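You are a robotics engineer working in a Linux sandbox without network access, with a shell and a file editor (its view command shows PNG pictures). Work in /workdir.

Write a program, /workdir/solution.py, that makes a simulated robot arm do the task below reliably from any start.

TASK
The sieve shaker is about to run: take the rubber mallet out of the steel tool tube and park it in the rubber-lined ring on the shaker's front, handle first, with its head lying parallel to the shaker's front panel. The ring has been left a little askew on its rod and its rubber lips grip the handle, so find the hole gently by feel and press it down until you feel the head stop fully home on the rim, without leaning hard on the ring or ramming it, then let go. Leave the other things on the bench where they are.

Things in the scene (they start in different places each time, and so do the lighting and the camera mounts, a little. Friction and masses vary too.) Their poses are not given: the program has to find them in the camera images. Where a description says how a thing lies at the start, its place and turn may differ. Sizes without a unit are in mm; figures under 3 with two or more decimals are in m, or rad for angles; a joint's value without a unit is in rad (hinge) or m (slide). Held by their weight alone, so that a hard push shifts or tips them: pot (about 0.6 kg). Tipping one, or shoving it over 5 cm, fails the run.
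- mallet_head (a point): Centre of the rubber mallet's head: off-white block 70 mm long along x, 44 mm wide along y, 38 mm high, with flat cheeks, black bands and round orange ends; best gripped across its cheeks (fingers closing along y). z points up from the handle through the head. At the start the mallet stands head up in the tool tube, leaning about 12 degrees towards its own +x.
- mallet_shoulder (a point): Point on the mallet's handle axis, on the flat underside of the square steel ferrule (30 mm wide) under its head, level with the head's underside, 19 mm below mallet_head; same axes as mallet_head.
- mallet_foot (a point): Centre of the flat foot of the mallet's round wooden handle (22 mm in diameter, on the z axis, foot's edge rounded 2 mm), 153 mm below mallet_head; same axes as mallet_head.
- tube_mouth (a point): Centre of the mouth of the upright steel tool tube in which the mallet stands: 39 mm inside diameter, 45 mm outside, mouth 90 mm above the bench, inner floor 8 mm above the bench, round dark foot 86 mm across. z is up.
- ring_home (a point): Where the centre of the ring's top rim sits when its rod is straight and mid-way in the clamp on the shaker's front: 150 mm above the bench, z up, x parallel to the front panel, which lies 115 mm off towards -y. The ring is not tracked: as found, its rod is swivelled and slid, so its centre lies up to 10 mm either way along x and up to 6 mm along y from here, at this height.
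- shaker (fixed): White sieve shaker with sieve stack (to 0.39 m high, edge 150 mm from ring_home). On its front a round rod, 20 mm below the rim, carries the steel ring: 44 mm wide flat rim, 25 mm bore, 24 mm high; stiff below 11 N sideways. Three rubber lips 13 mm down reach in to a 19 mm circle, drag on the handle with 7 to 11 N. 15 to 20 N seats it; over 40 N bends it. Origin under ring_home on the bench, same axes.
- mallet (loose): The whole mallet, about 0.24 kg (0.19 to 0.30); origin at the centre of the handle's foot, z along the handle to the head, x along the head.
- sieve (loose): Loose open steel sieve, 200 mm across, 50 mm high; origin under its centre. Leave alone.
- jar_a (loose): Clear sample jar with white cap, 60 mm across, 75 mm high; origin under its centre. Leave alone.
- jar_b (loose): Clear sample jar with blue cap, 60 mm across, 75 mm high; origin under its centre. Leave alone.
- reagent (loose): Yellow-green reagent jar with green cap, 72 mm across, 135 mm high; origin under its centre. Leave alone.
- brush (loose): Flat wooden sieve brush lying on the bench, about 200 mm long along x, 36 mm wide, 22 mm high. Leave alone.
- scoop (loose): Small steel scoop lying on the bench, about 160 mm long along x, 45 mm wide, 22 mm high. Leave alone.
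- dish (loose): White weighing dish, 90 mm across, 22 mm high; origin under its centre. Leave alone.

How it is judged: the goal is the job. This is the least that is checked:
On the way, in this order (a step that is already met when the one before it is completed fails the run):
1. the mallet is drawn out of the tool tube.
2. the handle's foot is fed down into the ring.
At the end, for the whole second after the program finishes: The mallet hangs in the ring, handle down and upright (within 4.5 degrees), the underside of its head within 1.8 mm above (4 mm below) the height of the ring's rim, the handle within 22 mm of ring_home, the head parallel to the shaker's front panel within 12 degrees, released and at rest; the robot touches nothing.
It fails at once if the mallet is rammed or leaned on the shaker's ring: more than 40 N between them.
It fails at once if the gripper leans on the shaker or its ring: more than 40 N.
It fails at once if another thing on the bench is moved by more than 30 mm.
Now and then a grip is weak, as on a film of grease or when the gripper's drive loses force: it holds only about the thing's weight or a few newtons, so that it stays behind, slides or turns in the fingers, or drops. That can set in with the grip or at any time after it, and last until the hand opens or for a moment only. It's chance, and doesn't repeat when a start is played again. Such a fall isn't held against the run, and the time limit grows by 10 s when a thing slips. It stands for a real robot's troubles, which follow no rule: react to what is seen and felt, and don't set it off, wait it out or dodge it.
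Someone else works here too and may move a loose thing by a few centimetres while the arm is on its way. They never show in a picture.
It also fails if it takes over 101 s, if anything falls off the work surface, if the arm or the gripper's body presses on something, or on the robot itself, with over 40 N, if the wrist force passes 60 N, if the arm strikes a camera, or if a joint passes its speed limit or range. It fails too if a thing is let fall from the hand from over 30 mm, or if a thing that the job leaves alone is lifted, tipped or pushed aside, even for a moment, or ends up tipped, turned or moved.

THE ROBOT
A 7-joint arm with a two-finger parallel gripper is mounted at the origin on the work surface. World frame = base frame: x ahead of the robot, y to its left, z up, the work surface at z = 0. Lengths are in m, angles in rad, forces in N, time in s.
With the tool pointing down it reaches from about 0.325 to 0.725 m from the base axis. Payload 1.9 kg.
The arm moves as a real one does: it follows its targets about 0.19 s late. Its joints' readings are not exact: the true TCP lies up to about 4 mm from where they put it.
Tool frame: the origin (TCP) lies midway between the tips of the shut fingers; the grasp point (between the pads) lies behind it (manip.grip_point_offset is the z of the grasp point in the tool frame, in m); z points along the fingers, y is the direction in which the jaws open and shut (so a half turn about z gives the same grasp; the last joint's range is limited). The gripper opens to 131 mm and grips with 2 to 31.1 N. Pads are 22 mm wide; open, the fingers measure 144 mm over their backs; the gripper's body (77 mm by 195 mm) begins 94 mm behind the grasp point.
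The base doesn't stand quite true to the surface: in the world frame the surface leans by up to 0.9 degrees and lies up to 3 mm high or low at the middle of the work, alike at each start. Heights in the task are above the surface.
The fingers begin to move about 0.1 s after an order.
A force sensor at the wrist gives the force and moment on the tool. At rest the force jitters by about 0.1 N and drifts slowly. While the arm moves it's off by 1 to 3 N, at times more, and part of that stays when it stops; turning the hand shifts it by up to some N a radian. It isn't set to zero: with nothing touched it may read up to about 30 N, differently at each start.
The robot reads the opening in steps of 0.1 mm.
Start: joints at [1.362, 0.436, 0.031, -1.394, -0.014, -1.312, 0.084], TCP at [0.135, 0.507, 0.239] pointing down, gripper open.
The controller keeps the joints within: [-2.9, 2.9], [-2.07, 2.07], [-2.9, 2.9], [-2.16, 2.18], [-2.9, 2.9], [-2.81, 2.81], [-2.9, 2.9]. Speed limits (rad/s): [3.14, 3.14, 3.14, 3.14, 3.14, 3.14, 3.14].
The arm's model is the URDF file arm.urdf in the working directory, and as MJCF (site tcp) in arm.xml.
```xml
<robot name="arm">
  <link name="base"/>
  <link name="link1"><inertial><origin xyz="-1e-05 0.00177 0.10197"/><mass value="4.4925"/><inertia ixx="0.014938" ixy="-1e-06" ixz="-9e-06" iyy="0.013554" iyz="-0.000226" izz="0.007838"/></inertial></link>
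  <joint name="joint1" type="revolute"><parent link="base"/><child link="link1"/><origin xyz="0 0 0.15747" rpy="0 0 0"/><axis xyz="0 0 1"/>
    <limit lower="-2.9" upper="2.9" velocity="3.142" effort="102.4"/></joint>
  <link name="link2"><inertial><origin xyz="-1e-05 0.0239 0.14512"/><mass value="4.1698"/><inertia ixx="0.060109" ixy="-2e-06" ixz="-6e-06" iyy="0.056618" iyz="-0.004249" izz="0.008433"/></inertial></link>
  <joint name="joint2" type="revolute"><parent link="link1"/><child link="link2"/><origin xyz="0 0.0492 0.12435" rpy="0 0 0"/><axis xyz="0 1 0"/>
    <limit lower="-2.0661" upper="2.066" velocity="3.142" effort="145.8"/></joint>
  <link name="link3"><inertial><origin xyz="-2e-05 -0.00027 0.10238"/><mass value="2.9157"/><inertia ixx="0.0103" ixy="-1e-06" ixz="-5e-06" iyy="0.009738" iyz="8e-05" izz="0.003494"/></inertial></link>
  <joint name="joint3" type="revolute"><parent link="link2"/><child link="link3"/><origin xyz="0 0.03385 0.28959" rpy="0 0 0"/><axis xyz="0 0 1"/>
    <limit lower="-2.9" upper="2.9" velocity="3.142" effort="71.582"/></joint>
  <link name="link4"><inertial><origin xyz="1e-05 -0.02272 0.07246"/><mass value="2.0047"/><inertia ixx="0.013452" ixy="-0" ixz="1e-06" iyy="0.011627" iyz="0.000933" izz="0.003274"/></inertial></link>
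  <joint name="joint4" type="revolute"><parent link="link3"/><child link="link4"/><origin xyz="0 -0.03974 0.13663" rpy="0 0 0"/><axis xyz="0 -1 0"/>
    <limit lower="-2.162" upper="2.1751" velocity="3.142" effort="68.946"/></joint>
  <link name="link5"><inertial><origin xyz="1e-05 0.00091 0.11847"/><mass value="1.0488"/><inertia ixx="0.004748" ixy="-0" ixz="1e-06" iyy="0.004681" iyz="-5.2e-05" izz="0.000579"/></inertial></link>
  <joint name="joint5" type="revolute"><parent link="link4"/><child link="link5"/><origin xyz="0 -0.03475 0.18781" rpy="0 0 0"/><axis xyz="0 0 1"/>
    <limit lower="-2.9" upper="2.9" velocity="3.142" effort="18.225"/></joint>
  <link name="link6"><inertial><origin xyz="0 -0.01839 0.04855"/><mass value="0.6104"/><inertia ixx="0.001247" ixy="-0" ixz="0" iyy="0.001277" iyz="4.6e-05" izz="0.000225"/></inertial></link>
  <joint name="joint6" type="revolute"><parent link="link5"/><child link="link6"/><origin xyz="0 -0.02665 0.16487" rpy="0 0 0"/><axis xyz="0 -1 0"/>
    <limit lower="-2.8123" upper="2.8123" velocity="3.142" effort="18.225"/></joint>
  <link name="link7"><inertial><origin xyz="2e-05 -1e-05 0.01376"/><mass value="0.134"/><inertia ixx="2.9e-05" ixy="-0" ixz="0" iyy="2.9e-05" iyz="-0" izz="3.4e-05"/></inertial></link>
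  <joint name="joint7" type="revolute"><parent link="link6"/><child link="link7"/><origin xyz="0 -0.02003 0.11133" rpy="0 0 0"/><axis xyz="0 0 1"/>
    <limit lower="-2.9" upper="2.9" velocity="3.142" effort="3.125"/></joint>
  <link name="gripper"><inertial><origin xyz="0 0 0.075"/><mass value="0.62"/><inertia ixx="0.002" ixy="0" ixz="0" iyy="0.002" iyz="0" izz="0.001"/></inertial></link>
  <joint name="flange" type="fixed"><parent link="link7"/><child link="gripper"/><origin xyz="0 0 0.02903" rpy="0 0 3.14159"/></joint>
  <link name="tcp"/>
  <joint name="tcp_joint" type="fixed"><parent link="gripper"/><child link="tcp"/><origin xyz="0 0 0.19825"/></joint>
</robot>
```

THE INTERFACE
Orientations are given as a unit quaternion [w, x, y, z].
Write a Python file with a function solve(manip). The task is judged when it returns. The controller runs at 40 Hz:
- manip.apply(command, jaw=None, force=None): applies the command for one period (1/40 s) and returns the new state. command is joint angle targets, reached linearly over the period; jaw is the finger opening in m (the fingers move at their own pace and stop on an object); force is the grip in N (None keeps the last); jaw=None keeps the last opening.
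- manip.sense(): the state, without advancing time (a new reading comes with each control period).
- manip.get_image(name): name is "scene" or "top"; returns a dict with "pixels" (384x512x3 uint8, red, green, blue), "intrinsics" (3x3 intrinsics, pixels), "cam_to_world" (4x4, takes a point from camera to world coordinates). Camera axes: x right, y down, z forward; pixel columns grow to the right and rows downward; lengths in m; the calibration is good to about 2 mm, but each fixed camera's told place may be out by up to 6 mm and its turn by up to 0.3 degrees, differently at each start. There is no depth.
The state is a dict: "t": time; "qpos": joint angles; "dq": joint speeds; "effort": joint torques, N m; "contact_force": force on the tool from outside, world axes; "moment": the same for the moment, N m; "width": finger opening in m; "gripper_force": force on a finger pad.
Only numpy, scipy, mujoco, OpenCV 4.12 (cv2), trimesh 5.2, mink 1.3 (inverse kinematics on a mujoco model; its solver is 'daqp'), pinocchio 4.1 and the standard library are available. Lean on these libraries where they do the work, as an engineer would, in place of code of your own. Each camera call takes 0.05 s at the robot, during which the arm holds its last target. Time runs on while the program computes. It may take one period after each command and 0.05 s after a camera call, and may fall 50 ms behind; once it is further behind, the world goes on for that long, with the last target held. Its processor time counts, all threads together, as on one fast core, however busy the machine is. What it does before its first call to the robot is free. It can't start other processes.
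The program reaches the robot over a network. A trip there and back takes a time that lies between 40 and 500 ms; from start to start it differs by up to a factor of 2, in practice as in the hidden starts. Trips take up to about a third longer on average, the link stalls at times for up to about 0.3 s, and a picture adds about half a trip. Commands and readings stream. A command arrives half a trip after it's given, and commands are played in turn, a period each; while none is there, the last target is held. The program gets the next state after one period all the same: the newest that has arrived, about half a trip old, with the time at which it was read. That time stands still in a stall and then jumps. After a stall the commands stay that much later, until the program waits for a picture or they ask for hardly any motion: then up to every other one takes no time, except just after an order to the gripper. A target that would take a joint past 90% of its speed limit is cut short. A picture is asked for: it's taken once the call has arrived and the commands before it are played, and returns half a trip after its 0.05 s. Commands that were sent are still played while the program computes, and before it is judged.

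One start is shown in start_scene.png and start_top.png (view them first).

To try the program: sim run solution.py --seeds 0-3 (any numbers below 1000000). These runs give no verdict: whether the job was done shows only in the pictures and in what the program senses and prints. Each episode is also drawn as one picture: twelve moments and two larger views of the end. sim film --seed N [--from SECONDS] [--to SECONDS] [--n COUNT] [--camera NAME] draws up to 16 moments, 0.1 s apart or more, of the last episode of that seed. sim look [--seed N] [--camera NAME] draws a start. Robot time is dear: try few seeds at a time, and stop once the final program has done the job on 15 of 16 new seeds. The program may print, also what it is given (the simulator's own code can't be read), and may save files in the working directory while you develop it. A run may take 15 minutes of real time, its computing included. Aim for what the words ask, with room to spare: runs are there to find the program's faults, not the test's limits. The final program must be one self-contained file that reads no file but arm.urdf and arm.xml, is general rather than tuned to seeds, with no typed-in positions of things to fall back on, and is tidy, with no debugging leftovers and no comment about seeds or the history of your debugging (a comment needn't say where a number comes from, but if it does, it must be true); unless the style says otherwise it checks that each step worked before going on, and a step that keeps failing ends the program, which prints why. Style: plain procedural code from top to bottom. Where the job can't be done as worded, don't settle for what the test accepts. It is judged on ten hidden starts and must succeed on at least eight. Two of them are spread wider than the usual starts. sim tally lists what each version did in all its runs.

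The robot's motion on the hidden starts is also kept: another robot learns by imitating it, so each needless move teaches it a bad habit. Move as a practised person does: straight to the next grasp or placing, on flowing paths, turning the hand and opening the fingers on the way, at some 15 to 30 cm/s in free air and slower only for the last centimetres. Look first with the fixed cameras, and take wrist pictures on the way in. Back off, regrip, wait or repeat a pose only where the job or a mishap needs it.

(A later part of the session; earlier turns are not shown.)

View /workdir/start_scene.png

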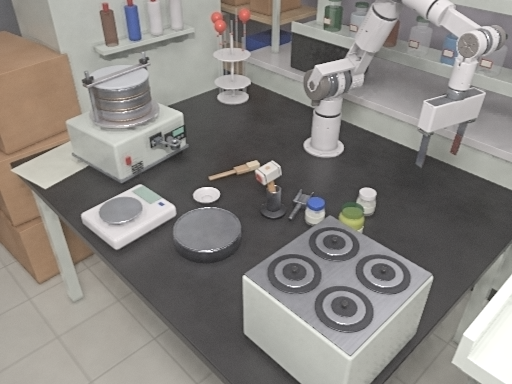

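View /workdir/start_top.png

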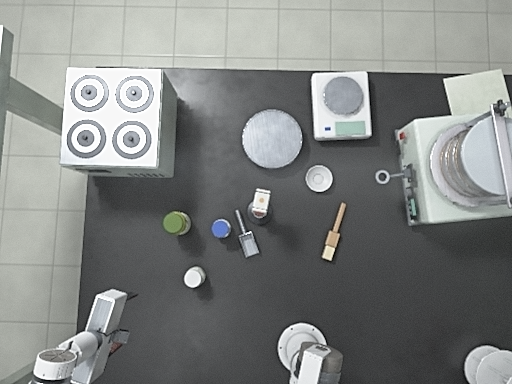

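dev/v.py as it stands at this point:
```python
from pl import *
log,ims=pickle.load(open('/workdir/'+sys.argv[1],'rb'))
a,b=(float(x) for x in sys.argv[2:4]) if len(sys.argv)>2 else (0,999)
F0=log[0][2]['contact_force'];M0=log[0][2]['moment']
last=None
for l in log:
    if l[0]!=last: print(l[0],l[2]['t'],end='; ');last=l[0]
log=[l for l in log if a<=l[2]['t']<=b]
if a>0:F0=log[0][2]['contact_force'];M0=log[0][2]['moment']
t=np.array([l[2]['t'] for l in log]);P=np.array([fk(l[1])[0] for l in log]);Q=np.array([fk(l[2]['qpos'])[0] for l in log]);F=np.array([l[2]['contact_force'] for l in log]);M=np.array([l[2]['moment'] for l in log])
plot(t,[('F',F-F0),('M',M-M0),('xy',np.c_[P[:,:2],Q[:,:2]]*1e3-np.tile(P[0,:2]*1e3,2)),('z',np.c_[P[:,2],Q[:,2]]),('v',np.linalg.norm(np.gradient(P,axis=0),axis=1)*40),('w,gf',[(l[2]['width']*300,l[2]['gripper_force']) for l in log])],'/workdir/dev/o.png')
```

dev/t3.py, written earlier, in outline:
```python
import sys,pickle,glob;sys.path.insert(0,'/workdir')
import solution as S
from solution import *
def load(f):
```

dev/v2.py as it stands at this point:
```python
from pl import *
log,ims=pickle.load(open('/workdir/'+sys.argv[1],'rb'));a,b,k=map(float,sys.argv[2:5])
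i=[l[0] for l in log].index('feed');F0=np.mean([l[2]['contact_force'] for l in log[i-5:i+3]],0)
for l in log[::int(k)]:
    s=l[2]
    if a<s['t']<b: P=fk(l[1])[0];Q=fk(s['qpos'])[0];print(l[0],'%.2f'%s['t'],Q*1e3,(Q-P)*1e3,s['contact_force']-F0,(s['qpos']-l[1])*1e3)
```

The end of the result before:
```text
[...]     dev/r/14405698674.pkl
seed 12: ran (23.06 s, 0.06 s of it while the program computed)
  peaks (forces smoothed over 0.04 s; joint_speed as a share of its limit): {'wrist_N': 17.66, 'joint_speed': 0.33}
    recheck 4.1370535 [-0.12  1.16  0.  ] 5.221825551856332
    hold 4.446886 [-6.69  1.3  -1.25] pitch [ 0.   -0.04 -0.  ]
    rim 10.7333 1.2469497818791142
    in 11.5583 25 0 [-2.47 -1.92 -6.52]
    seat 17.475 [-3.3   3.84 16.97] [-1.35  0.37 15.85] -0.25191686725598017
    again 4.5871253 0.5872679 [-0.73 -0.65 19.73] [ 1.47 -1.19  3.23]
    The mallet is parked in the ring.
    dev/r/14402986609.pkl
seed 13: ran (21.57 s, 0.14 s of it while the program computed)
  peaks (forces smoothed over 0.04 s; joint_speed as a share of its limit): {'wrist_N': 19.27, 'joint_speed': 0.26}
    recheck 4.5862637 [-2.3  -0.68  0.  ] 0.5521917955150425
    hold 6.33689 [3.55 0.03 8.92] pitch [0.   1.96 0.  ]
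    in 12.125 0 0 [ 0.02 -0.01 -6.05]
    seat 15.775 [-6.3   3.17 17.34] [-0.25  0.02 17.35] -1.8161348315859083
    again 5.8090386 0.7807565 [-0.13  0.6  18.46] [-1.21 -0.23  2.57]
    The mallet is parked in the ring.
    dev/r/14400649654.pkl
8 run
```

```bash
cd /workdir/dev; python v.py dev/r/14405698674.pkl 9.5 21; cp o.png o2.png; python v.py dev/r/14400649654.pkl 3 12;  cp o.png o3.png; python v.py dev/r/14367231331.pkl 3 14; cd ..; cat > dev/audit.py <<'E'
import sys;sys.path.insert(0,'/workdir/dev')
from t3 import *
def audit(f):
    log,ims,w,V=load(f);top,sc=V[-2:];top['camera']=corrected_camera(top,[base_tie(top)])
    g=w.ring+.0185*UP,turn('z',w.panel_yaw);rng=np.random.default_rng(0);mu=np.zeros(6);sd=np.array([.003,.003,.002,.04,.04,.08])
    for _ in range(25):
        X=mu+sd*rng.normal(size=(400,6));P=g[0]+X[:,:3];R=Rotation.from_rotvec(X[:,3:]@g[1].T).as_matrix()@g[1]
        s=mallet_score(top,P,R,True)+mallet_score(sc,P,R,True);E=X[np.argsort(-s)[:40]];mu=E.mean(0);sd=.5*sd+.5*E.std(0)
    print(f,'head',mu[:3]*1e3,'rot',np.degrees(mu[3:]),round(s.max(),1))
    u=project(top,w.ring-.03*UP);im=cv2.resize(cv2.getRectSubPix(ims[-2][1]['pixels'],(48,48),tuple(map(float,u)))[...,::-1],None,fx=8,fy=8,interpolation=cv2.INTER_CUBIC)
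    for q in project(top,np.r_[w.ring+grid([-.011,.011],[0],np.linspace(-.134,0,6)),w.ring+circles([.011],12)[0]-.134*UP,w.ring+grid([-.035,.035],[-.022,.022],[.038])@g[1].T])-u: cv2.circle(im,tuple((192+q*8).astype(int)),1,(0,255,0),-1)
    return im
T=[audit(f) for f in sys.argv[1:]];T+=[T[0]*0]*(-len(T)%4)
cv2.imwrite('dev/o4.png',np.vstack([np.hstack(T[i:i+4]) for i in range(0,len(T),4)]))
E
python dev/audit.py dev/r/143* dev/r/144*
```

View /workdir/dev/o2.png

View /workdir/dev/o3.png

View /workdir/dev/o4.png

```text
approach 0.675; grip 4.4083; carry 5.6833; measure_hold 8.7583; feed 9.2833; press 11.725; ease_off 12.7833; measure_hold 13.1083; let_go 13.6917; grip 15.0083; press_on 16.6417; press 17.2417; ease_off 20.1417; let_go 20.5417; approach 0.85; grip 4.4167; carry 5.7167; measure_hold 9.0417; feed 9.65; press 12.1417; ease_off 15.8; let_go 16.1917; approach 0.7333; grip 4.6333; carry 5.9083; measure_hold 8.65; feed 9.225; press 13.4167; ease_off 18.175; let_go 18.5667; dev/r/14364574277.pkl head [0.6 2.  1.1] rot [-3.  -0.3  1.1] 11.4
dev/r/14367231331.pkl head [1.7 1.7 0.5] rot [-1.6 -0.4  0.2] 9.9
dev/r/14367842923.pkl head [1.6 2.1 0.5] rot [-1.4  1.4  2.1] 10.0
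dev/r/14371003979.pkl head [1.7 3.4 3.2] rot [-0.6  0.7 -1.4] 11.7
dev/r/14400649654.pkl head [1.6 2.3 1.6] rot [-0.9 -0.4  3.3] 11.2
dev/r/14402986609.pkl head [0.9 0.  2.1] rot [ 2.4 -0.6 -0.5] 9.9
dev/r/14403574829.pkl head [-0.5  0.9  0.5] rot [-1.1 -1.9 -0.7] 10.4
dev/r/14405698674.pkl head [-0.9  0.2 -1.3] rot [-0.6 -0.3  4. ] 10.3
```

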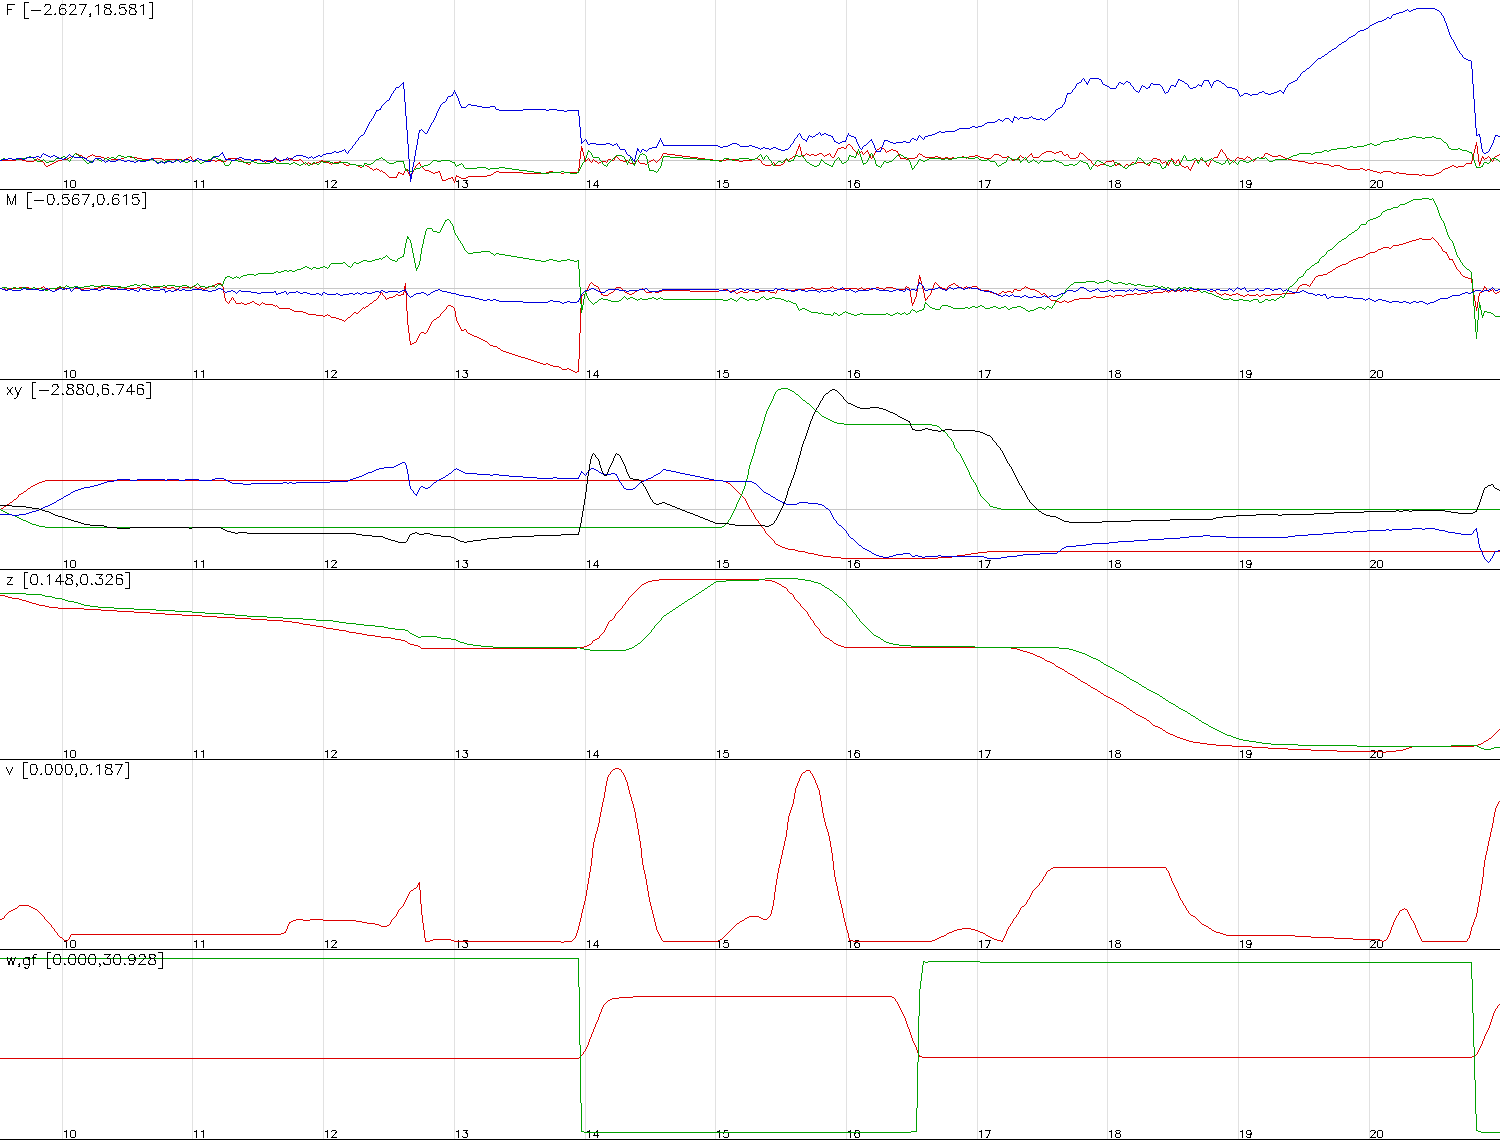

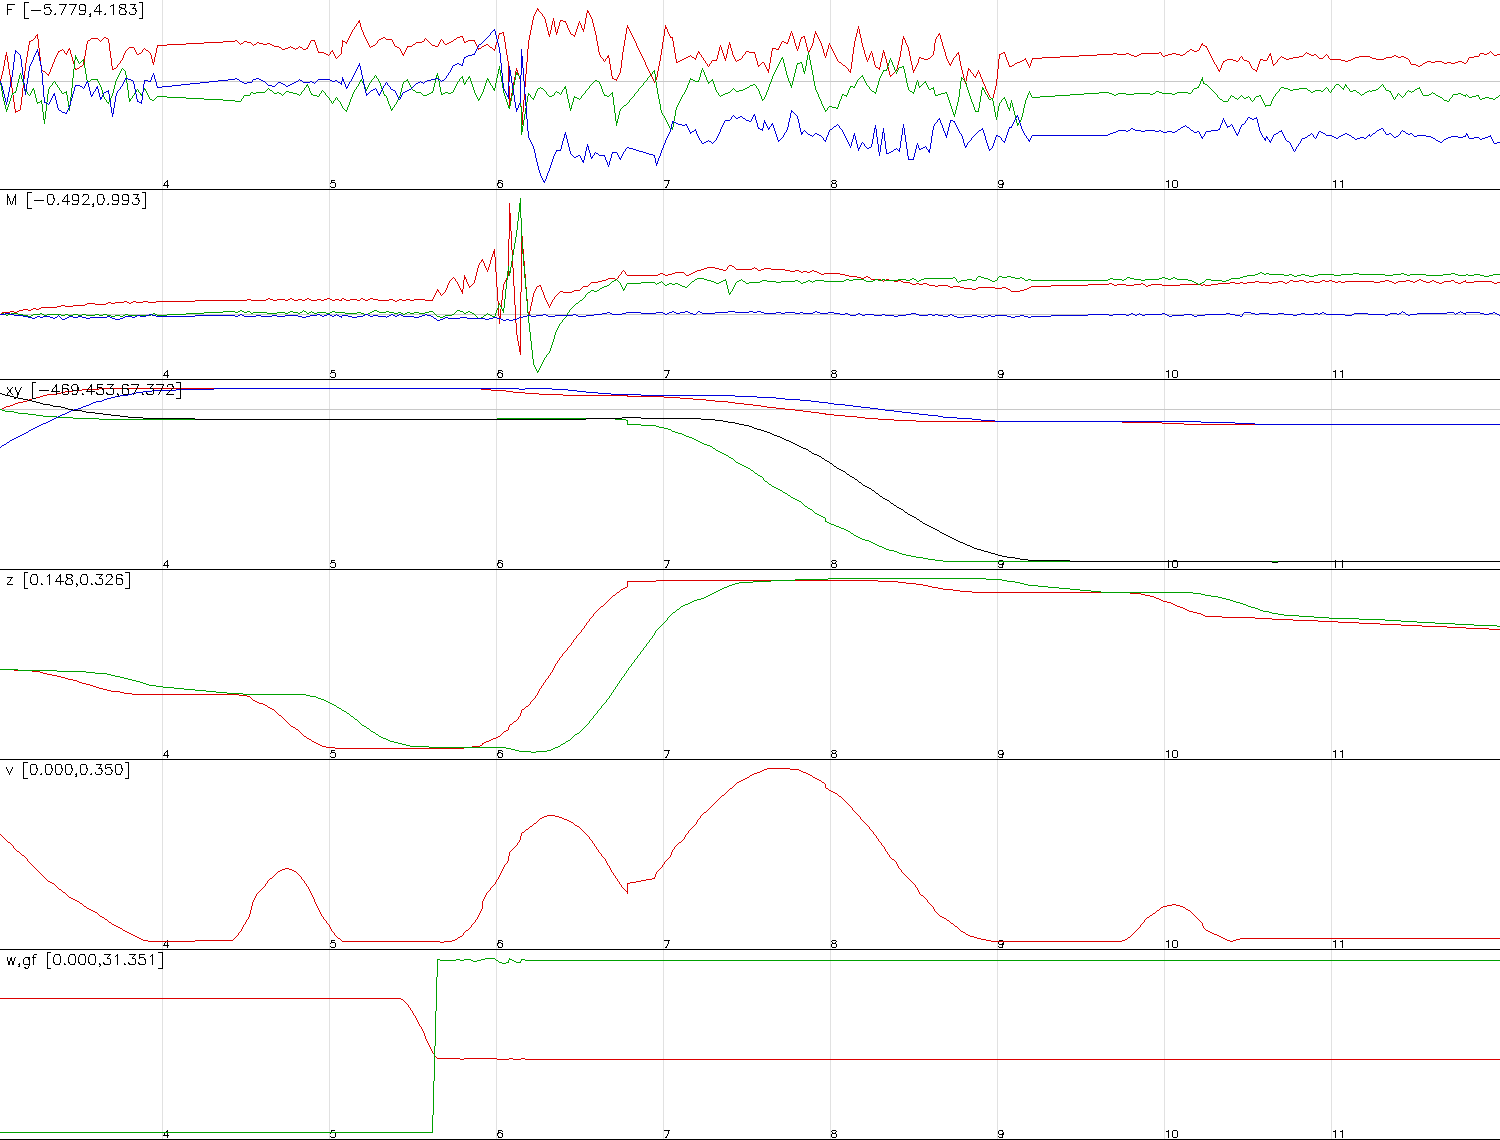

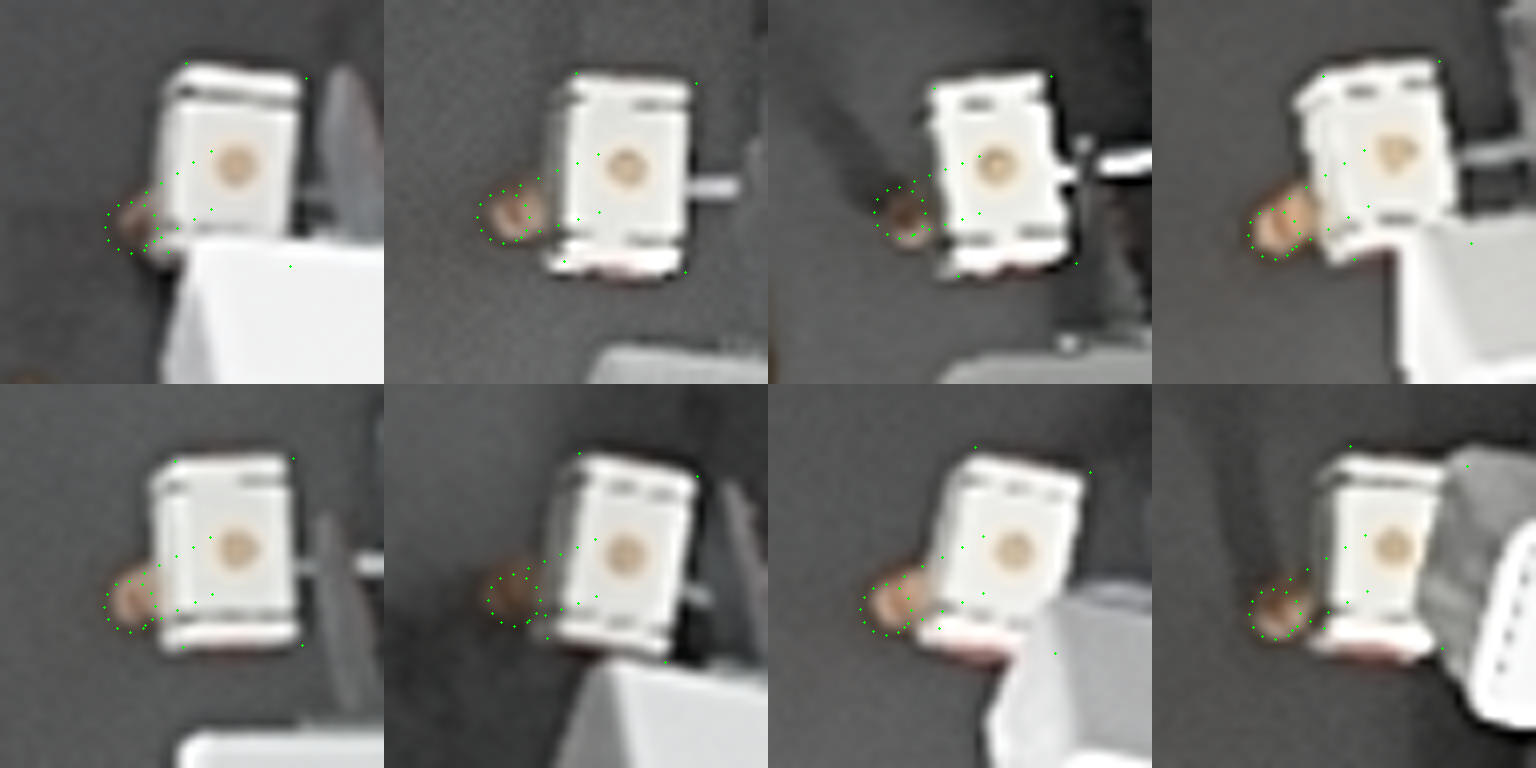

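```bash
cd /workdir/dev; python v2.py dev/r/14400649654.pkl 5.4 6.6 1; python v2.py dev/r/14367231331.pkl 5.7 6.7 2; python v2.py dev/r/14364574277.pkl 15 16.8 2; python v2.py dev/r/14402986609.pkl 17 18.5 2; cd ..; sim film --seed 13 --from 5.4 --to 6.9 --n 8
```

```text
grip 5.42 [650.62 280.23 156.49] [-0.2  -0.16  4.74] [0.61 0.29 1.87] [  0.05  -0.78  -0.57  11.8    0.56 -13.57  -0.  ]
grip 5.44 [650.64 280.23 155.5 ] [-0.19 -0.17  3.74] [0.18 1.14 2.26] [  0.04  -0.62  -0.58   9.3    0.56 -10.8    0.01]
grip 5.47 [650.67 280.26 154.73] [-0.15 -0.14  2.98] [0.69 1.27 2.37] [ 0.07 -0.52 -0.58  7.33  0.54 -8.53 -0.  ]
grip 5.49 [650.71 280.3  154.17] [-0.11 -0.09  2.42] [0.68 0.8  2.52] [ 0.09 -0.49 -0.57  5.8   0.55 -6.72 -0.  ]
grip 5.52 [650.78 280.32 153.78] [-0.04 -0.07  2.03] [0.94 0.57 2.78] [ 0.1  -0.5  -0.59  4.66  0.53 -5.29 -0.  ]
grip 5.54 [650.85 280.34 153.5 ] [ 0.03 -0.06  1.74] [0.92 0.53 2.87] [ 0.09 -0.53 -0.61  3.77  0.52 -4.14  0.01]
grip 5.56 [650.9  280.36 153.36] [ 0.07 -0.04  1.6 ] [1.01 0.37 2.76] [ 0.1  -0.57 -0.62  3.31  0.5  -3.51  0.  ]
grip 5.58 [650.94 280.36 153.23] [ 0.11 -0.03  1.48] [1.15 0.38 2.91] [ 0.08 -0.59 -0.62  2.9   0.5  -2.97  0.01]
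grip 5.62 [650.99 280.36 152.96] [ 0.16 -0.04  1.21] [0.75 0.56 3.03] [ 0.06 -0.61 -0.64  2.07  0.49 -1.95 -0.01]
grip 5.64 [651.2  280.89 152.89] [0.38 0.5  1.14] [0.68 1.63 3.07] [ 0.03 -0.63 -0.14  2.07  0.97 -0.77  0.92]
grip 5.67 [651.21 280.68 152.89] [0.39 0.29 1.13] [1.12 0.43 2.91] [ 0.26 -0.7  -0.51  1.72  0.45 -0.65  0.66]
grip 5.69 [651.13 280.72 152.92] [0.31 0.33 1.17] [0.84 0.56 3.07] [ 0.29 -0.83 -0.45  1.6   0.53 -0.73  0.32]
carry 5.72 [651.17 280.69 152.9 ] [0.35 0.3  1.15] [0.95 0.47 3.38] [ 0.2  -0.79 -0.46  1.61  0.59 -0.65  0.27]
carry 5.74 [651.22 280.65 152.87] [0.44 0.25 1.08] [1.02 0.6  3.82] [-0.12 -0.23 -0.28  2.63  0.75 -1.34  0.16]
carry 5.77 [651.25 280.62 152.85] [0.58 0.2  0.98] [1.23 1.1  3.94] [-0.71  1.14  0.14  5.28  1.04 -3.39 -0.08]
carry 5.79 [651.25 280.6  152.85] [0.77 0.15 0.85] [1.29 1.47 3.82] [-1.62  3.63  0.87 10.17  1.49 -7.31 -0.6 ]
carry 5.81 [651.24 280.63 152.85] [1.05 0.13 0.63] [0.93 1.   4.27] [ -2.96   7.48   1.98  17.7    2.21 -13.34  -1.47]
carry 5.83 [651.24 280.65 152.85] [1.46 0.07 0.24] [1.06 1.45 4.37] [ -4.82  12.81   3.43  27.87   3.23 -21.44  -2.71]
carry 5.87 [651.24 280.66 152.84] [ 1.98 -0.01 -0.38] [1.04 0.59 4.46] [ -7.23  19.67   5.24  40.59   4.61 -31.5   -4.37]
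carry 5.89 [651.25 280.64 152.84] [ 2.64 -0.14 -1.28] [0.55 0.06 4.97] [-10.31  28.     7.34  55.62   6.62 -43.33  -6.47]
carry 5.92 [651.27 280.62 152.82] [ 3.42 -0.3  -2.55] [0.71 0.49 5.12] [-14.03  37.75   9.77  72.61   9.16 -56.65  -9.01]
carry 5.92 [651.27 280.62 152.82] [ 4.3  -0.45 -4.18] [0.71 0.49 5.12] [-18.27  48.73  12.52  91.2   12.14 -71.18 -12.08]
carry 5.94 [651.28 280.61 152.8 ] [ 5.28 -0.64 -6.23] [0.81 1.33 5.4 ] [-23.11  60.82  15.57 110.93  15.61 -86.51 -15.66]
carry 5.98 [651.29 280.58 152.79] [ 6.36 -0.85 -8.69] [0.48 0.67 5.89] [ -28.45   73.77   18.88  131.35   19.42 -102.31  -19.67]
carry 6.02 [651.29 280.55 152.79] [  7.49  -1.08 -11.57] [1.45 2.03 4.76] [ -34.19   87.41   22.44  152.02   23.5  -118.26  -24.2 ]
carry 6.04 [651.19 280.79 152.66] [  8.58  -1.05 -14.99] [1.5  0.62 2.52] [ -40.4   101.51   26.31  172.28   28.75 -133.6   -28.89]
carry 6.07 [650.1  280.76 151.96] [  8.72  -1.3  -19.42] [-0.35 -0.27  1.9 ] [ -46.82  116.15   30.47  190.91   34.46 -150.08  -34.  ]
carry 6.08 [649.7  280.74 151.62] [  9.58  -1.53 -23.89] [-2.75 -0.38  3.77] [ -53.5   130.78   34.48  209.28   39.94 -164.51  -39.54]
carry 6.12 [648.32 280.78 149.74] [  9.44  -1.72 -30.27] [-0.55  1.68  1.18] [ -59.8   146.01   38.97  223.52   45.35 -177.04  -45.05]
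carry 6.14 [647.52 280.48 148.79] [  9.87  -2.24 -36.08] [-1.25  1.33  1.77] [ -66.32  159.88   42.75  236.36   50.61 -187.42  -50.49]
carry 6.15 [647.2  280.42 148.5 ] [ 10.74  -2.5  -41.54] [-4.14 -1.85  4.7 ] [ -73.    173.14   46.59  249.01   56.23 -196.31  -55.96]
carry 6.19 [649.27 279.6  148.25] [ 13.95  -3.53 -47.26] [ 0.93  0.52 -0.29] [ -79.05  183.04   49.    253.19   57.56 -191.94  -60.26]
carry 6.22 [650.26 279.25 148.05] [ 16.    -4.06 -53.17] [ 2.34  0.17 -0.84] [ -84.88  192.14   51.21  255.45   61.64 -188.04  -63.44]
carry 6.24 [650.71 279.   148.05] [ 17.43  -4.49 -59.08] [ 2.91  0.7  -1.87] [ -89.63  199.44   52.93  253.86   65.39 -182.01  -66.48]
carry 6.26 [650.42 278.78 148.16] [ 18.01  -4.85 -65.06] [ 2.63  0.85 -2.45] [ -93.67  206.23   54.59  251.02   69.13 -176.89  -69.14]
carry 6.28 [649.53 278.56 148.67] [ 17.88  -5.21 -70.76] [ 2.37  0.69 -2.86] [ -95.77  209.17   55.16  240.73   71.53 -166.78  -70.62]
carry 6.32 [648.4  278.56 150.01] [ 17.4   -5.32 -75.71] [ 1.26  0.33 -2.17] [ -95.26  207.35   54.38  222.34   71.84 -149.99  -70.01]
carry 6.34 [647.8  278.92 151.6 ] [ 17.32  -5.05 -80.45] [ 2.32  0.36 -1.45] [ -94.55  205.48   53.61  204.48   72.3  -132.03  -69.2 ]
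carry 6.36 [647.23 279.23 152.86] [ 17.17  -4.82 -85.52] [ 1.37  0.58 -1.06] [ -94.09  204.57   53.01  187.81   73.17 -115.13  -68.11]
carry 6.38 [646.34 279.55 155.05] [ 16.57  -4.55 -89.62] [ 2.18  0.44 -1.03] [-91.26 198.44  50.92 162.75  72.25 -91.85 -64.99]
carry 6.41 [645.37 279.79 157.55] [ 15.79  -4.35 -93.34] [ 2.16  0.88 -0.04] [-87.25 190.4   48.17 134.71  70.08 -66.36 -60.92]
carry 6.44 [643.89 280.11 161.32] [ 14.41  -4.04 -95.68] [ 1.45 -0.46 -1.22] [-80.49 176.57  43.91  98.39  65.85 -35.   -54.64]
carry 6.47 [642.69 280.42 164.55] [ 13.26  -3.74 -98.44] [ 1.28  0.3  -1.43] [-74.6  165.26  40.33  66.28  62.11  -6.89 -48.95]
carry 6.49 [641.42 280.81 168.12] [  12.     -3.35 -100.7 ] [ 2.16  0.18 -1.36] [-68.18 152.97  36.63  33.65  57.92  21.27 -42.83]
carry 6.52 [640.13 281.23 172.09] [  10.7    -2.93 -102.4 ] [ 1.58  0.46 -1.75] [-61.54 140.09  32.96   1.52  53.47  48.58 -36.53]
carry 6.54 [638.83 281.7  176.45] [   9.41   -2.42 -103.5 ] [ 2.79  0.71 -0.71] [-54.73 126.91  29.33 -29.43  48.83  74.52 -30.14]
carry 6.57 [637.6  282.16 181.23] [   8.2    -1.88 -103.95] [ 2.34  0.98 -1.52] [-47.88 113.65  25.76 -58.65  44.06  98.72 -23.74]
carry 6.59 [636.4  282.63 186.29] [   7.03   -1.24 -103.84] [ 1.49  1.26 -1.14] [-41.05 100.63  22.35 -85.69  39.25 120.79 -17.4 ]
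grip 5.71 [592.43 125.29 151.38] [-0.02  0.15  1.67] [-0.14  0.12  2.14] [ 0.1  -1.12  0.17  3.04 -0.02 -4.56 -0.01]
grip 5.76 [592.57 125.31 150.95] [0.12 0.16 1.25] [-0.8   0.31  2.4 ] [ 0.11 -0.93  0.14  2.09 -0.04 -2.79  0.01]
grip 5.80 [592.62 125.31 150.69] [0.17 0.17 0.99] [-0.69 -0.07  2.16] [ 0.1  -0.81  0.13  1.53 -0.05 -1.83 -0.  ]
grip 5.84 [592.62 125.17 150.56] [0.17 0.03 0.85] [-0.55 -0.3   2.76] [ 0.09 -0.74 -0.02  1.2  -0.21 -1.43 -0.35]
grip 5.88 [592.62 125.09 150.58] [ 0.16 -0.05  0.88] [-0.68 -0.72  3.01] [-0.01 -0.89 -0.01  0.98 -0.25 -1.26 -0.06]
carry 5.96 [592.66 125.09 150.55] [ 0.25 -0.06  0.81] [0.15 0.85 2.97] [-0.23 -0.49  0.16  1.56 -0.24 -1.66 -0.28]
carry 6.00 [592.67 125.1  150.54] [ 0.56 -0.12  0.59] [0.51 1.67 2.59] [-1.74  2.21  1.01  6.15  0.74 -6.03 -1.15]
carry 6.06 [590.61 125.46 149.41] [-0.81  0.1  -1.15] [-5.54 -1.8   4.23] [ -4.9    9.45   3.28  15.14   4.61 -19.27  -3.75]
carry 6.11 [590.4  125.4  148.71] [ 0.15 -0.2  -3.37] [-2.07 -0.6   0.58] [-10.12  21.53   6.34  31.59   7.49 -34.7   -9.21]
carry 6.16 [592.04 125.26 148.4 ] [ 3.41 -0.69 -6.56] [-0.31  0.29 -0.84] [-19.38  38.23  10.52  54.2   13.6  -50.22 -15.24]
carry 6.21 [592.26 125.09 148.37] [  5.66  -1.29 -11.1 ] [-0.85 -0.1   0.04] [-29.83  59.14  15.81  80.71  20.55 -72.94 -24.8 ]
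carry 6.25 [592.23 125.31 148.38] [  7.94  -1.57 -17.3 ] [-0.55  0.17  0.06] [-41.78  83.31  22.11 108.47  29.53 -96.23 -36.08]
carry 6.30 [592.3  125.31 148.36] [ 10.49  -2.09 -25.22] [-0.88  0.32  0.33] [ -55.43  109.66   28.75  135.04   40.26 -116.84  -48.52]
carry 6.35 [592.29 125.01 148.34] [ 12.94  -2.91 -34.65] [-0.74  0.62  0.4 ] [ -69.12  135.39   34.6   155.38   51.64 -129.98  -61.05]
carry 6.40 [591.67 124.91 148.36] [ 14.63  -3.5  -45.34] [-0.94  0.37 -1.89] [ -80.43  157.96   39.32  165.3    61.79 -132.58  -72.03]
carry 6.46 [590.26 125.06 148.86] [ 15.25  -3.77 -56.54] [-0.13 -0.19 -3.72] [ -87.5   174.46   41.96  161.34   69.29 -121.82  -79.63]
carry 6.48 [589.62 125.13 149.66] [ 16.24  -4.05 -68.12] [-0.18  0.62 -3.83] [ -94.33  191.53   44.04  156.95   76.79 -109.4   -86.39]
carry 6.56 [588.11 125.16 154.69] [ 15.89  -4.26 -75.79] [-0.17 -0.71 -1.24] [-90.54 188.68  40.02 125.46  75.77 -71.6  -83.13]
carry 6.60 [586.75 125.22 158.79] [ 15.22  -4.35 -84.4 ] [ 0.03 -1.8  -1.65] [-86.14 187.27  35.9   94.06  74.22 -34.56 -78.46]
carry 6.66 [584.28 125.93 165.65] [ 13.05  -3.7  -89.96] [-0.87 -0.04 -1.3 ] [-73.98 172.56  28.72  46.84  66.67  14.91 -66.25]
press 15.03 [ 539.97 -143.19  155.48] [1.99 1.07 5.34] [0.03 2.61 9.13] [ 1.2  -5.62  1.03  7.92  0.72 -9.6  -0.32]
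press 15.07 [ 539.99 -143.18  155.29] [2.01 1.07 5.48] [0.15 2.69 9.78] [ 1.25 -5.8   1.    8.05  0.7  -9.81 -0.28]
press 15.12 [ 540.02 -143.19  155.03] [2.04 1.07 5.53] [ 0.14  2.63 10.02] [ 1.24 -5.88  1.03  8.08  0.67 -9.84 -0.28]
press 15.17 [ 540.06 -143.16  154.81] [2.08 1.1  5.62] [-0.19  3.13 10.57] [ 1.29 -5.99  1.06  8.19  0.65 -9.97 -0.23]
press 15.22 [ 540.09 -143.14  154.72] [2.11 1.11 5.83] [-0.39  3.04 11.23] [  1.35  -6.3    1.02   8.33   0.66 -10.21  -0.21]
press 15.22 [ 540.09 -143.14  154.72] [2.12 1.1  6.11] [-0.39  3.04 11.23] [  1.35  -6.64   1.01   8.71   0.66 -10.92  -0.21]
press 15.32 [ 540.18 -143.1   154.43] [2.2  1.14 6.09] [-0.87  3.32 12.88] [  1.41  -6.68   1.02   8.49   0.72 -10.39  -0.05]
press 15.37 [ 540.21 -143.08  154.35] [2.24 1.16 6.23] [-1.24  3.47 13.52] [  1.46  -6.9    1.01   8.59   0.74 -10.54  -0.02]
press 15.43 [ 540.25 -143.06  154.19] [2.28 1.16 6.29] [-1.81  3.91 14.08] [  1.45  -6.99   1.03   8.59   0.75 -10.46   0.02]
press 15.47 [ 540.27 -143.05  154.1 ] [2.32 1.13 6.39] [-2.01  4.1  14.58] [  1.4   -7.11   1.05   8.7    0.74 -10.55   0.03]
press 15.51 [ 540.31 -143.03  154.01] [2.38 1.12 6.47] [-2.35  4.2  15.34] [  1.36  -7.18   1.07   8.83   0.79 -10.59  -0.01]
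press 15.57 [ 540.35 -143.01  153.87] [2.45 1.08 6.48] [-2.75  4.36 16.3 ] [  1.3   -7.17   1.08   8.85   0.8  -10.4   -0.04]
press 15.62 [ 540.38 -142.98  153.75] [2.52 1.05 6.48] [-3.15  4.45 16.6 ] [  1.25  -7.11   1.1    8.94   0.84 -10.28  -0.08]
press 15.66 [ 540.41 -142.97  153.65] [2.59 1.   6.5 ] [-3.23  4.47 17.48] [  1.14  -7.05   1.12   9.06   0.87 -10.21  -0.15]
press 15.72 [ 540.46 -142.95  153.5 ] [2.7  0.95 6.44] [-3.25  4.78 18.2 ] [ 1.06 -6.9   1.15  9.07  0.89 -9.83 -0.18]
ease_off 15.77 [ 540.49 -142.93  153.42] [2.73 0.98 6.14] [-3.58  5.03 18.89] [ 1.11 -6.57  1.16  8.57  0.91 -8.86 -0.16]
ease_off 15.82 [ 540.51 -142.91  153.29] [2.75 0.99 4.94] [-3.92  5.49 19.27] [ 1.12 -5.13  1.18  6.88  0.94 -5.61 -0.17]
ease_off 15.87 [ 540.56 -142.9   153.22] [2.8  1.   3.06] [-4.37  5.78 20.14] [ 1.09 -2.87  1.26  4.28  0.99 -0.54 -0.22]
ease_off 15.92 [ 540.58 -142.89  153.11] [2.82 1.02 1.16] [-4.28  5.83 20.48] [ 1.03 -0.62  1.39  1.61  0.97  4.5  -0.26]
ease_off 15.97 [ 540.61 -142.86  153.01] [ 2.84  1.04 -0.02] [-4.69  5.97 21.22] [ 1.02  0.73  1.49 -0.14  0.97  7.76 -0.25]
ease_off 16.01 [ 540.63 -142.85  152.97] [ 2.87  1.05 -0.29] [-4.78  6.12 21.49] [ 0.98  1.01  1.56 -0.59  0.95  8.61 -0.2 ]
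ease_off 16.06 [ 540.65 -142.85  152.9 ] [ 2.88  1.06 -0.36] [-4.84  5.88 21.93] [ 0.99  1.03  1.57 -0.82  0.96  9.02 -0.16]
ease_off 16.12 [ 540.67 -142.83  152.83] [ 2.9   1.07 -0.43] [-4.89  6.27 22.41] [ 1.01  1.03  1.59 -1.08  0.95  9.47 -0.16]
let_go 16.18 [ 540.67 -142.82  152.76] [ 2.91  1.08 -0.49] [-5.05  6.4  22.67] [ 1.03  1.01  1.59 -1.38  0.96  9.93 -0.13]
let_go 16.22 [ 540.69 -142.81  152.74] [ 2.92  1.1  -0.52] [-5.12  6.38 22.58] [ 1.04  0.96  1.61 -1.58  0.95 10.24 -0.09]
let_go 16.26 [ 540.68 -142.8   152.73] [ 2.91  1.1  -0.53] [-4.97  6.46 22.8 ] [ 1.06  0.93  1.6  -1.67  0.96 10.35 -0.08]
let_go 16.32 [ 540.69 -142.81  152.74] [ 2.92  1.09 -0.52] [-4.95  6.38 22.54] [ 1.04  0.93  1.6  -1.64  0.95 10.32 -0.02]
let_go 16.37 [ 540.57 -142.82  152.84] [ 2.8   1.08 -0.45] [-4.3   5.75 21.36] [ 0.99  0.85  1.66 -1.45  0.81  9.63 -0.37]
let_go 16.43 [ 540.41 -142.92  153.39] [ 2.65  0.98 -0.59] [-2.61  4.67 18.55] [ 0.82  1.11  1.59 -1.39  0.81  9.27 -0.57]
let_go 16.47 [ 540.3  -142.98  153.76] [ 2.53  0.93 -2.49] [-2.13  4.22 16.73] [ 0.68  3.43  1.63 -3.81  0.76 13.57 -0.87]
let_go 16.52 [ 540.2  -143.03  154.09] [ 2.43  0.88 -6.41] [-1.16  3.89 14.63] [ 0.49  8.16  1.76 -8.96  0.76 22.92 -1.27]
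let_go 16.56 [ 540.15 -143.02  154.2 ] [  2.38   0.88 -12.54] [-0.18  2.67 10.02] [  0.29  15.22   1.98 -17.55   0.9   38.31  -1.51]
let_go 16.62 [ 537.11 -143.88  151.17] [ -0.65   0.03 -23.44] [0.32 0.04 1.21] [ -1.26  27.08   1.58 -32.48  -0.38  56.79  -1.99]
let_go 16.67 [ 536.04 -144.52  150.35] [ -1.72  -0.62 -33.23] [0.07 0.01 2.26] [ -2.26  37.52   1.26 -46.95  -0.58  79.05  -2.41]
let_go 16.72 [ 537.1  -144.11  151.69] [ -0.66  -0.2  -41.24] [0.69 0.38 3.5 ] [ -1.68  45.26   1.97 -60.75  -0.58 103.7   -2.78]
let_go 16.77 [ 537.16 -143.92  151.67] [ -0.61  -0.01 -50.22] [0.54 0.17 2.46] [ -1.88  53.91   2.56 -75.42  -0.36 126.86  -3.08]
press 17.06 [ 509.56 -143.87  155.29] [3.38 0.06 5.01] [-2.04  3.46 14.38] [-0.16 -5.17  1.08  7.18  1.09 -3.68 -1.06]
press 17.10 [ 509.56 -143.87  155.27] [3.39 0.06 5.17] [-2.22  3.83 14.31] [-0.12 -5.44  1.03  7.29  1.09 -3.93 -1.04]
press 17.16 [ 509.6  -143.87  155.17] [3.43 0.05 5.25] [-2.48  3.68 14.71] [-0.12 -5.54  1.05  7.37  1.09 -3.98 -1.05]
press 17.21 [ 509.63 -143.85  155.07] [3.47 0.06 5.32] [-2.49  3.95 15.24] [-0.09 -5.63  1.05  7.47  1.09 -4.07 -1.01]
press 17.26 [ 509.66 -143.85  155.02] [3.51 0.04 5.43] [-2.67  3.93 15.5 ] [-0.08 -5.75  1.02  7.58  1.07 -4.16 -1.02]
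press 17.31 [ 509.69 -143.84  154.93] [3.55 0.03 5.48] [-2.91  4.16 15.79] [-0.07 -5.81  1.01  7.66  1.06 -4.2  -1.01]
press 17.35 [ 509.71 -143.83  154.87] [3.59 0.02 5.55] [-2.94  4.34 16.2 ] [-0.09 -5.86  1.02  7.79  1.06 -4.3  -1.02]
press 17.41 [ 509.74 -143.84  154.79] [ 3.65 -0.02  5.6 ] [-3.43  4.45 16.83] [-0.12 -5.88  1.01  7.89  1.08 -4.25 -1.05]
press 17.45 [ 509.77 -143.82  154.72] [ 3.71 -0.04  5.63] [-3.46  4.38 17.09] [-0.17 -5.86  1.02  8.02  1.09 -4.28 -1.09]
ease_off 17.50 [ 509.8  -143.81  154.65] [ 3.75 -0.05  5.58] [-3.59  4.44 17.51] [-0.15 -5.77  1.02  7.97  1.08 -4.02 -1.11]
ease_off 17.56 [ 509.82 -143.81  154.57] [ 3.77 -0.05  4.92] [-3.59  4.7  18.  ] [-0.12 -4.91  0.99  6.99  1.09 -2.07 -1.05]
ease_off 17.59 [ 509.84 -143.8   154.53] [ 3.8  -0.04  3.44] [-3.59  4.77 18.29] [-0.07 -2.97  0.98  4.95  1.08  2.02 -1.05]
ease_off 17.64 [ 509.86 -143.8   154.47] [ 3.81 -0.04  1.57] [-3.81  4.69 18.59] [-0.03 -0.54  0.98  2.31  1.02  7.19 -1.01]
ease_off 17.71 [ 509.88 -143.78  154.39] [ 3.84 -0.02  0.05] [-3.87  4.58 19.11] [ 0.02  1.38  1.01  0.08  0.97 11.49 -0.93]
ease_off 17.74 [ 509.89 -143.78  154.36] [ 3.84 -0.02 -0.57] [-4.1   4.59 19.11] [ 0.02  2.14  1.04 -0.86  0.92 13.28 -0.89]
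ease_off 17.80 [ 509.9  -143.77  154.32] [ 3.85 -0.02 -0.64] [-4.11  4.88 19.49] [ 0.07  2.17  1.04 -1.09  0.82 13.67 -0.84]
ease_off 17.86 [ 509.91 -143.78  154.32] [ 3.86 -0.02 -0.63] [-4.14  4.75 19.34] [ 0.11  2.15  1.03 -1.11  0.78 13.71 -0.74]
let_go 17.91 [ 509.86 -143.76  154.31] [ 3.82 -0.   -0.64] [-3.8   4.65 19.27] [ 0.12  2.19  1.06 -1.06  0.7  13.5  -0.86]
let_go 17.96 [ 509.71 -143.76  154.54] [ 3.66  0.   -0.42] [-2.65  4.25 18.18] [ 0.07  1.91  1.11 -0.59  0.58 12.16 -1.08]
let_go 18.00 [ 509.59 -143.81  154.99] [ 3.55 -0.05  0.04] [-2.06  3.45 16.07] [-0.05  1.34  1.07  0.18  0.61 10.44 -1.15]
let_go 18.06 [ 509.39 -143.84  155.49] [ 3.34 -0.08  0.54] [-1.59  3.27 13.07] [-0.14  0.72  1.06  1.07  0.54  8.23 -1.27]
let_go 18.11 [ 509.29 -143.84  155.79] [ 3.24 -0.08  0.83] [-1.21  2.52 11.64] [-0.19  0.4   1.06  1.69  0.54  6.83 -1.21]
let_go 18.16 [ 509.2  -143.85  156.  ] [ 3.15 -0.09  0.82] [-0.68  2.55 10.7 ] [-0.23  0.45  1.05  1.8   0.51  6.44 -1.22]
let_go 18.21 [ 509.14 -143.87  156.1 ] [ 3.09 -0.11 -0.48] [-0.46  2.26 10.01] [-0.24  2.19  1.04  0.16  0.44  9.51 -1.24]
let_go 18.24 [ 507.73 -144.21  155.07] [ 1.69 -0.45 -4.75] [0.3  0.63 3.75] [-0.35  7.21  0.57 -5.92 -0.82 17.08 -1.18]
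let_go 18.28 [ 505.74 -144.77  153.45] [ -0.3   -1.01 -11.63] [-0.29 -0.08  2.04] [ -1.35  15.6   -0.19 -15.01  -0.88  29.19  -1.25]
let_go 18.36 [ 506.21 -144.55  154.38] [  0.17  -0.79 -17.82] [0.14 0.46 3.36] [ -0.68  22.83  -0.28 -24.99  -0.81  48.19  -1.06]
let_go 18.40 [ 506.37 -144.35  154.4 ] [  0.32  -0.59 -26.3 ] [0.37 0.35 3.53] [ -0.57  32.79   0.03 -37.87  -0.69  71.23  -1.09]
let_go 18.46 [ 505.19 -144.76  153.64] [ -0.85  -1.   -36.32] [-0.57  0.09  2.35] [ -1.3   43.96  -0.42 -53.16  -0.71  94.62  -1.04]
picture: /workdir/pics/part_0_13.png
```

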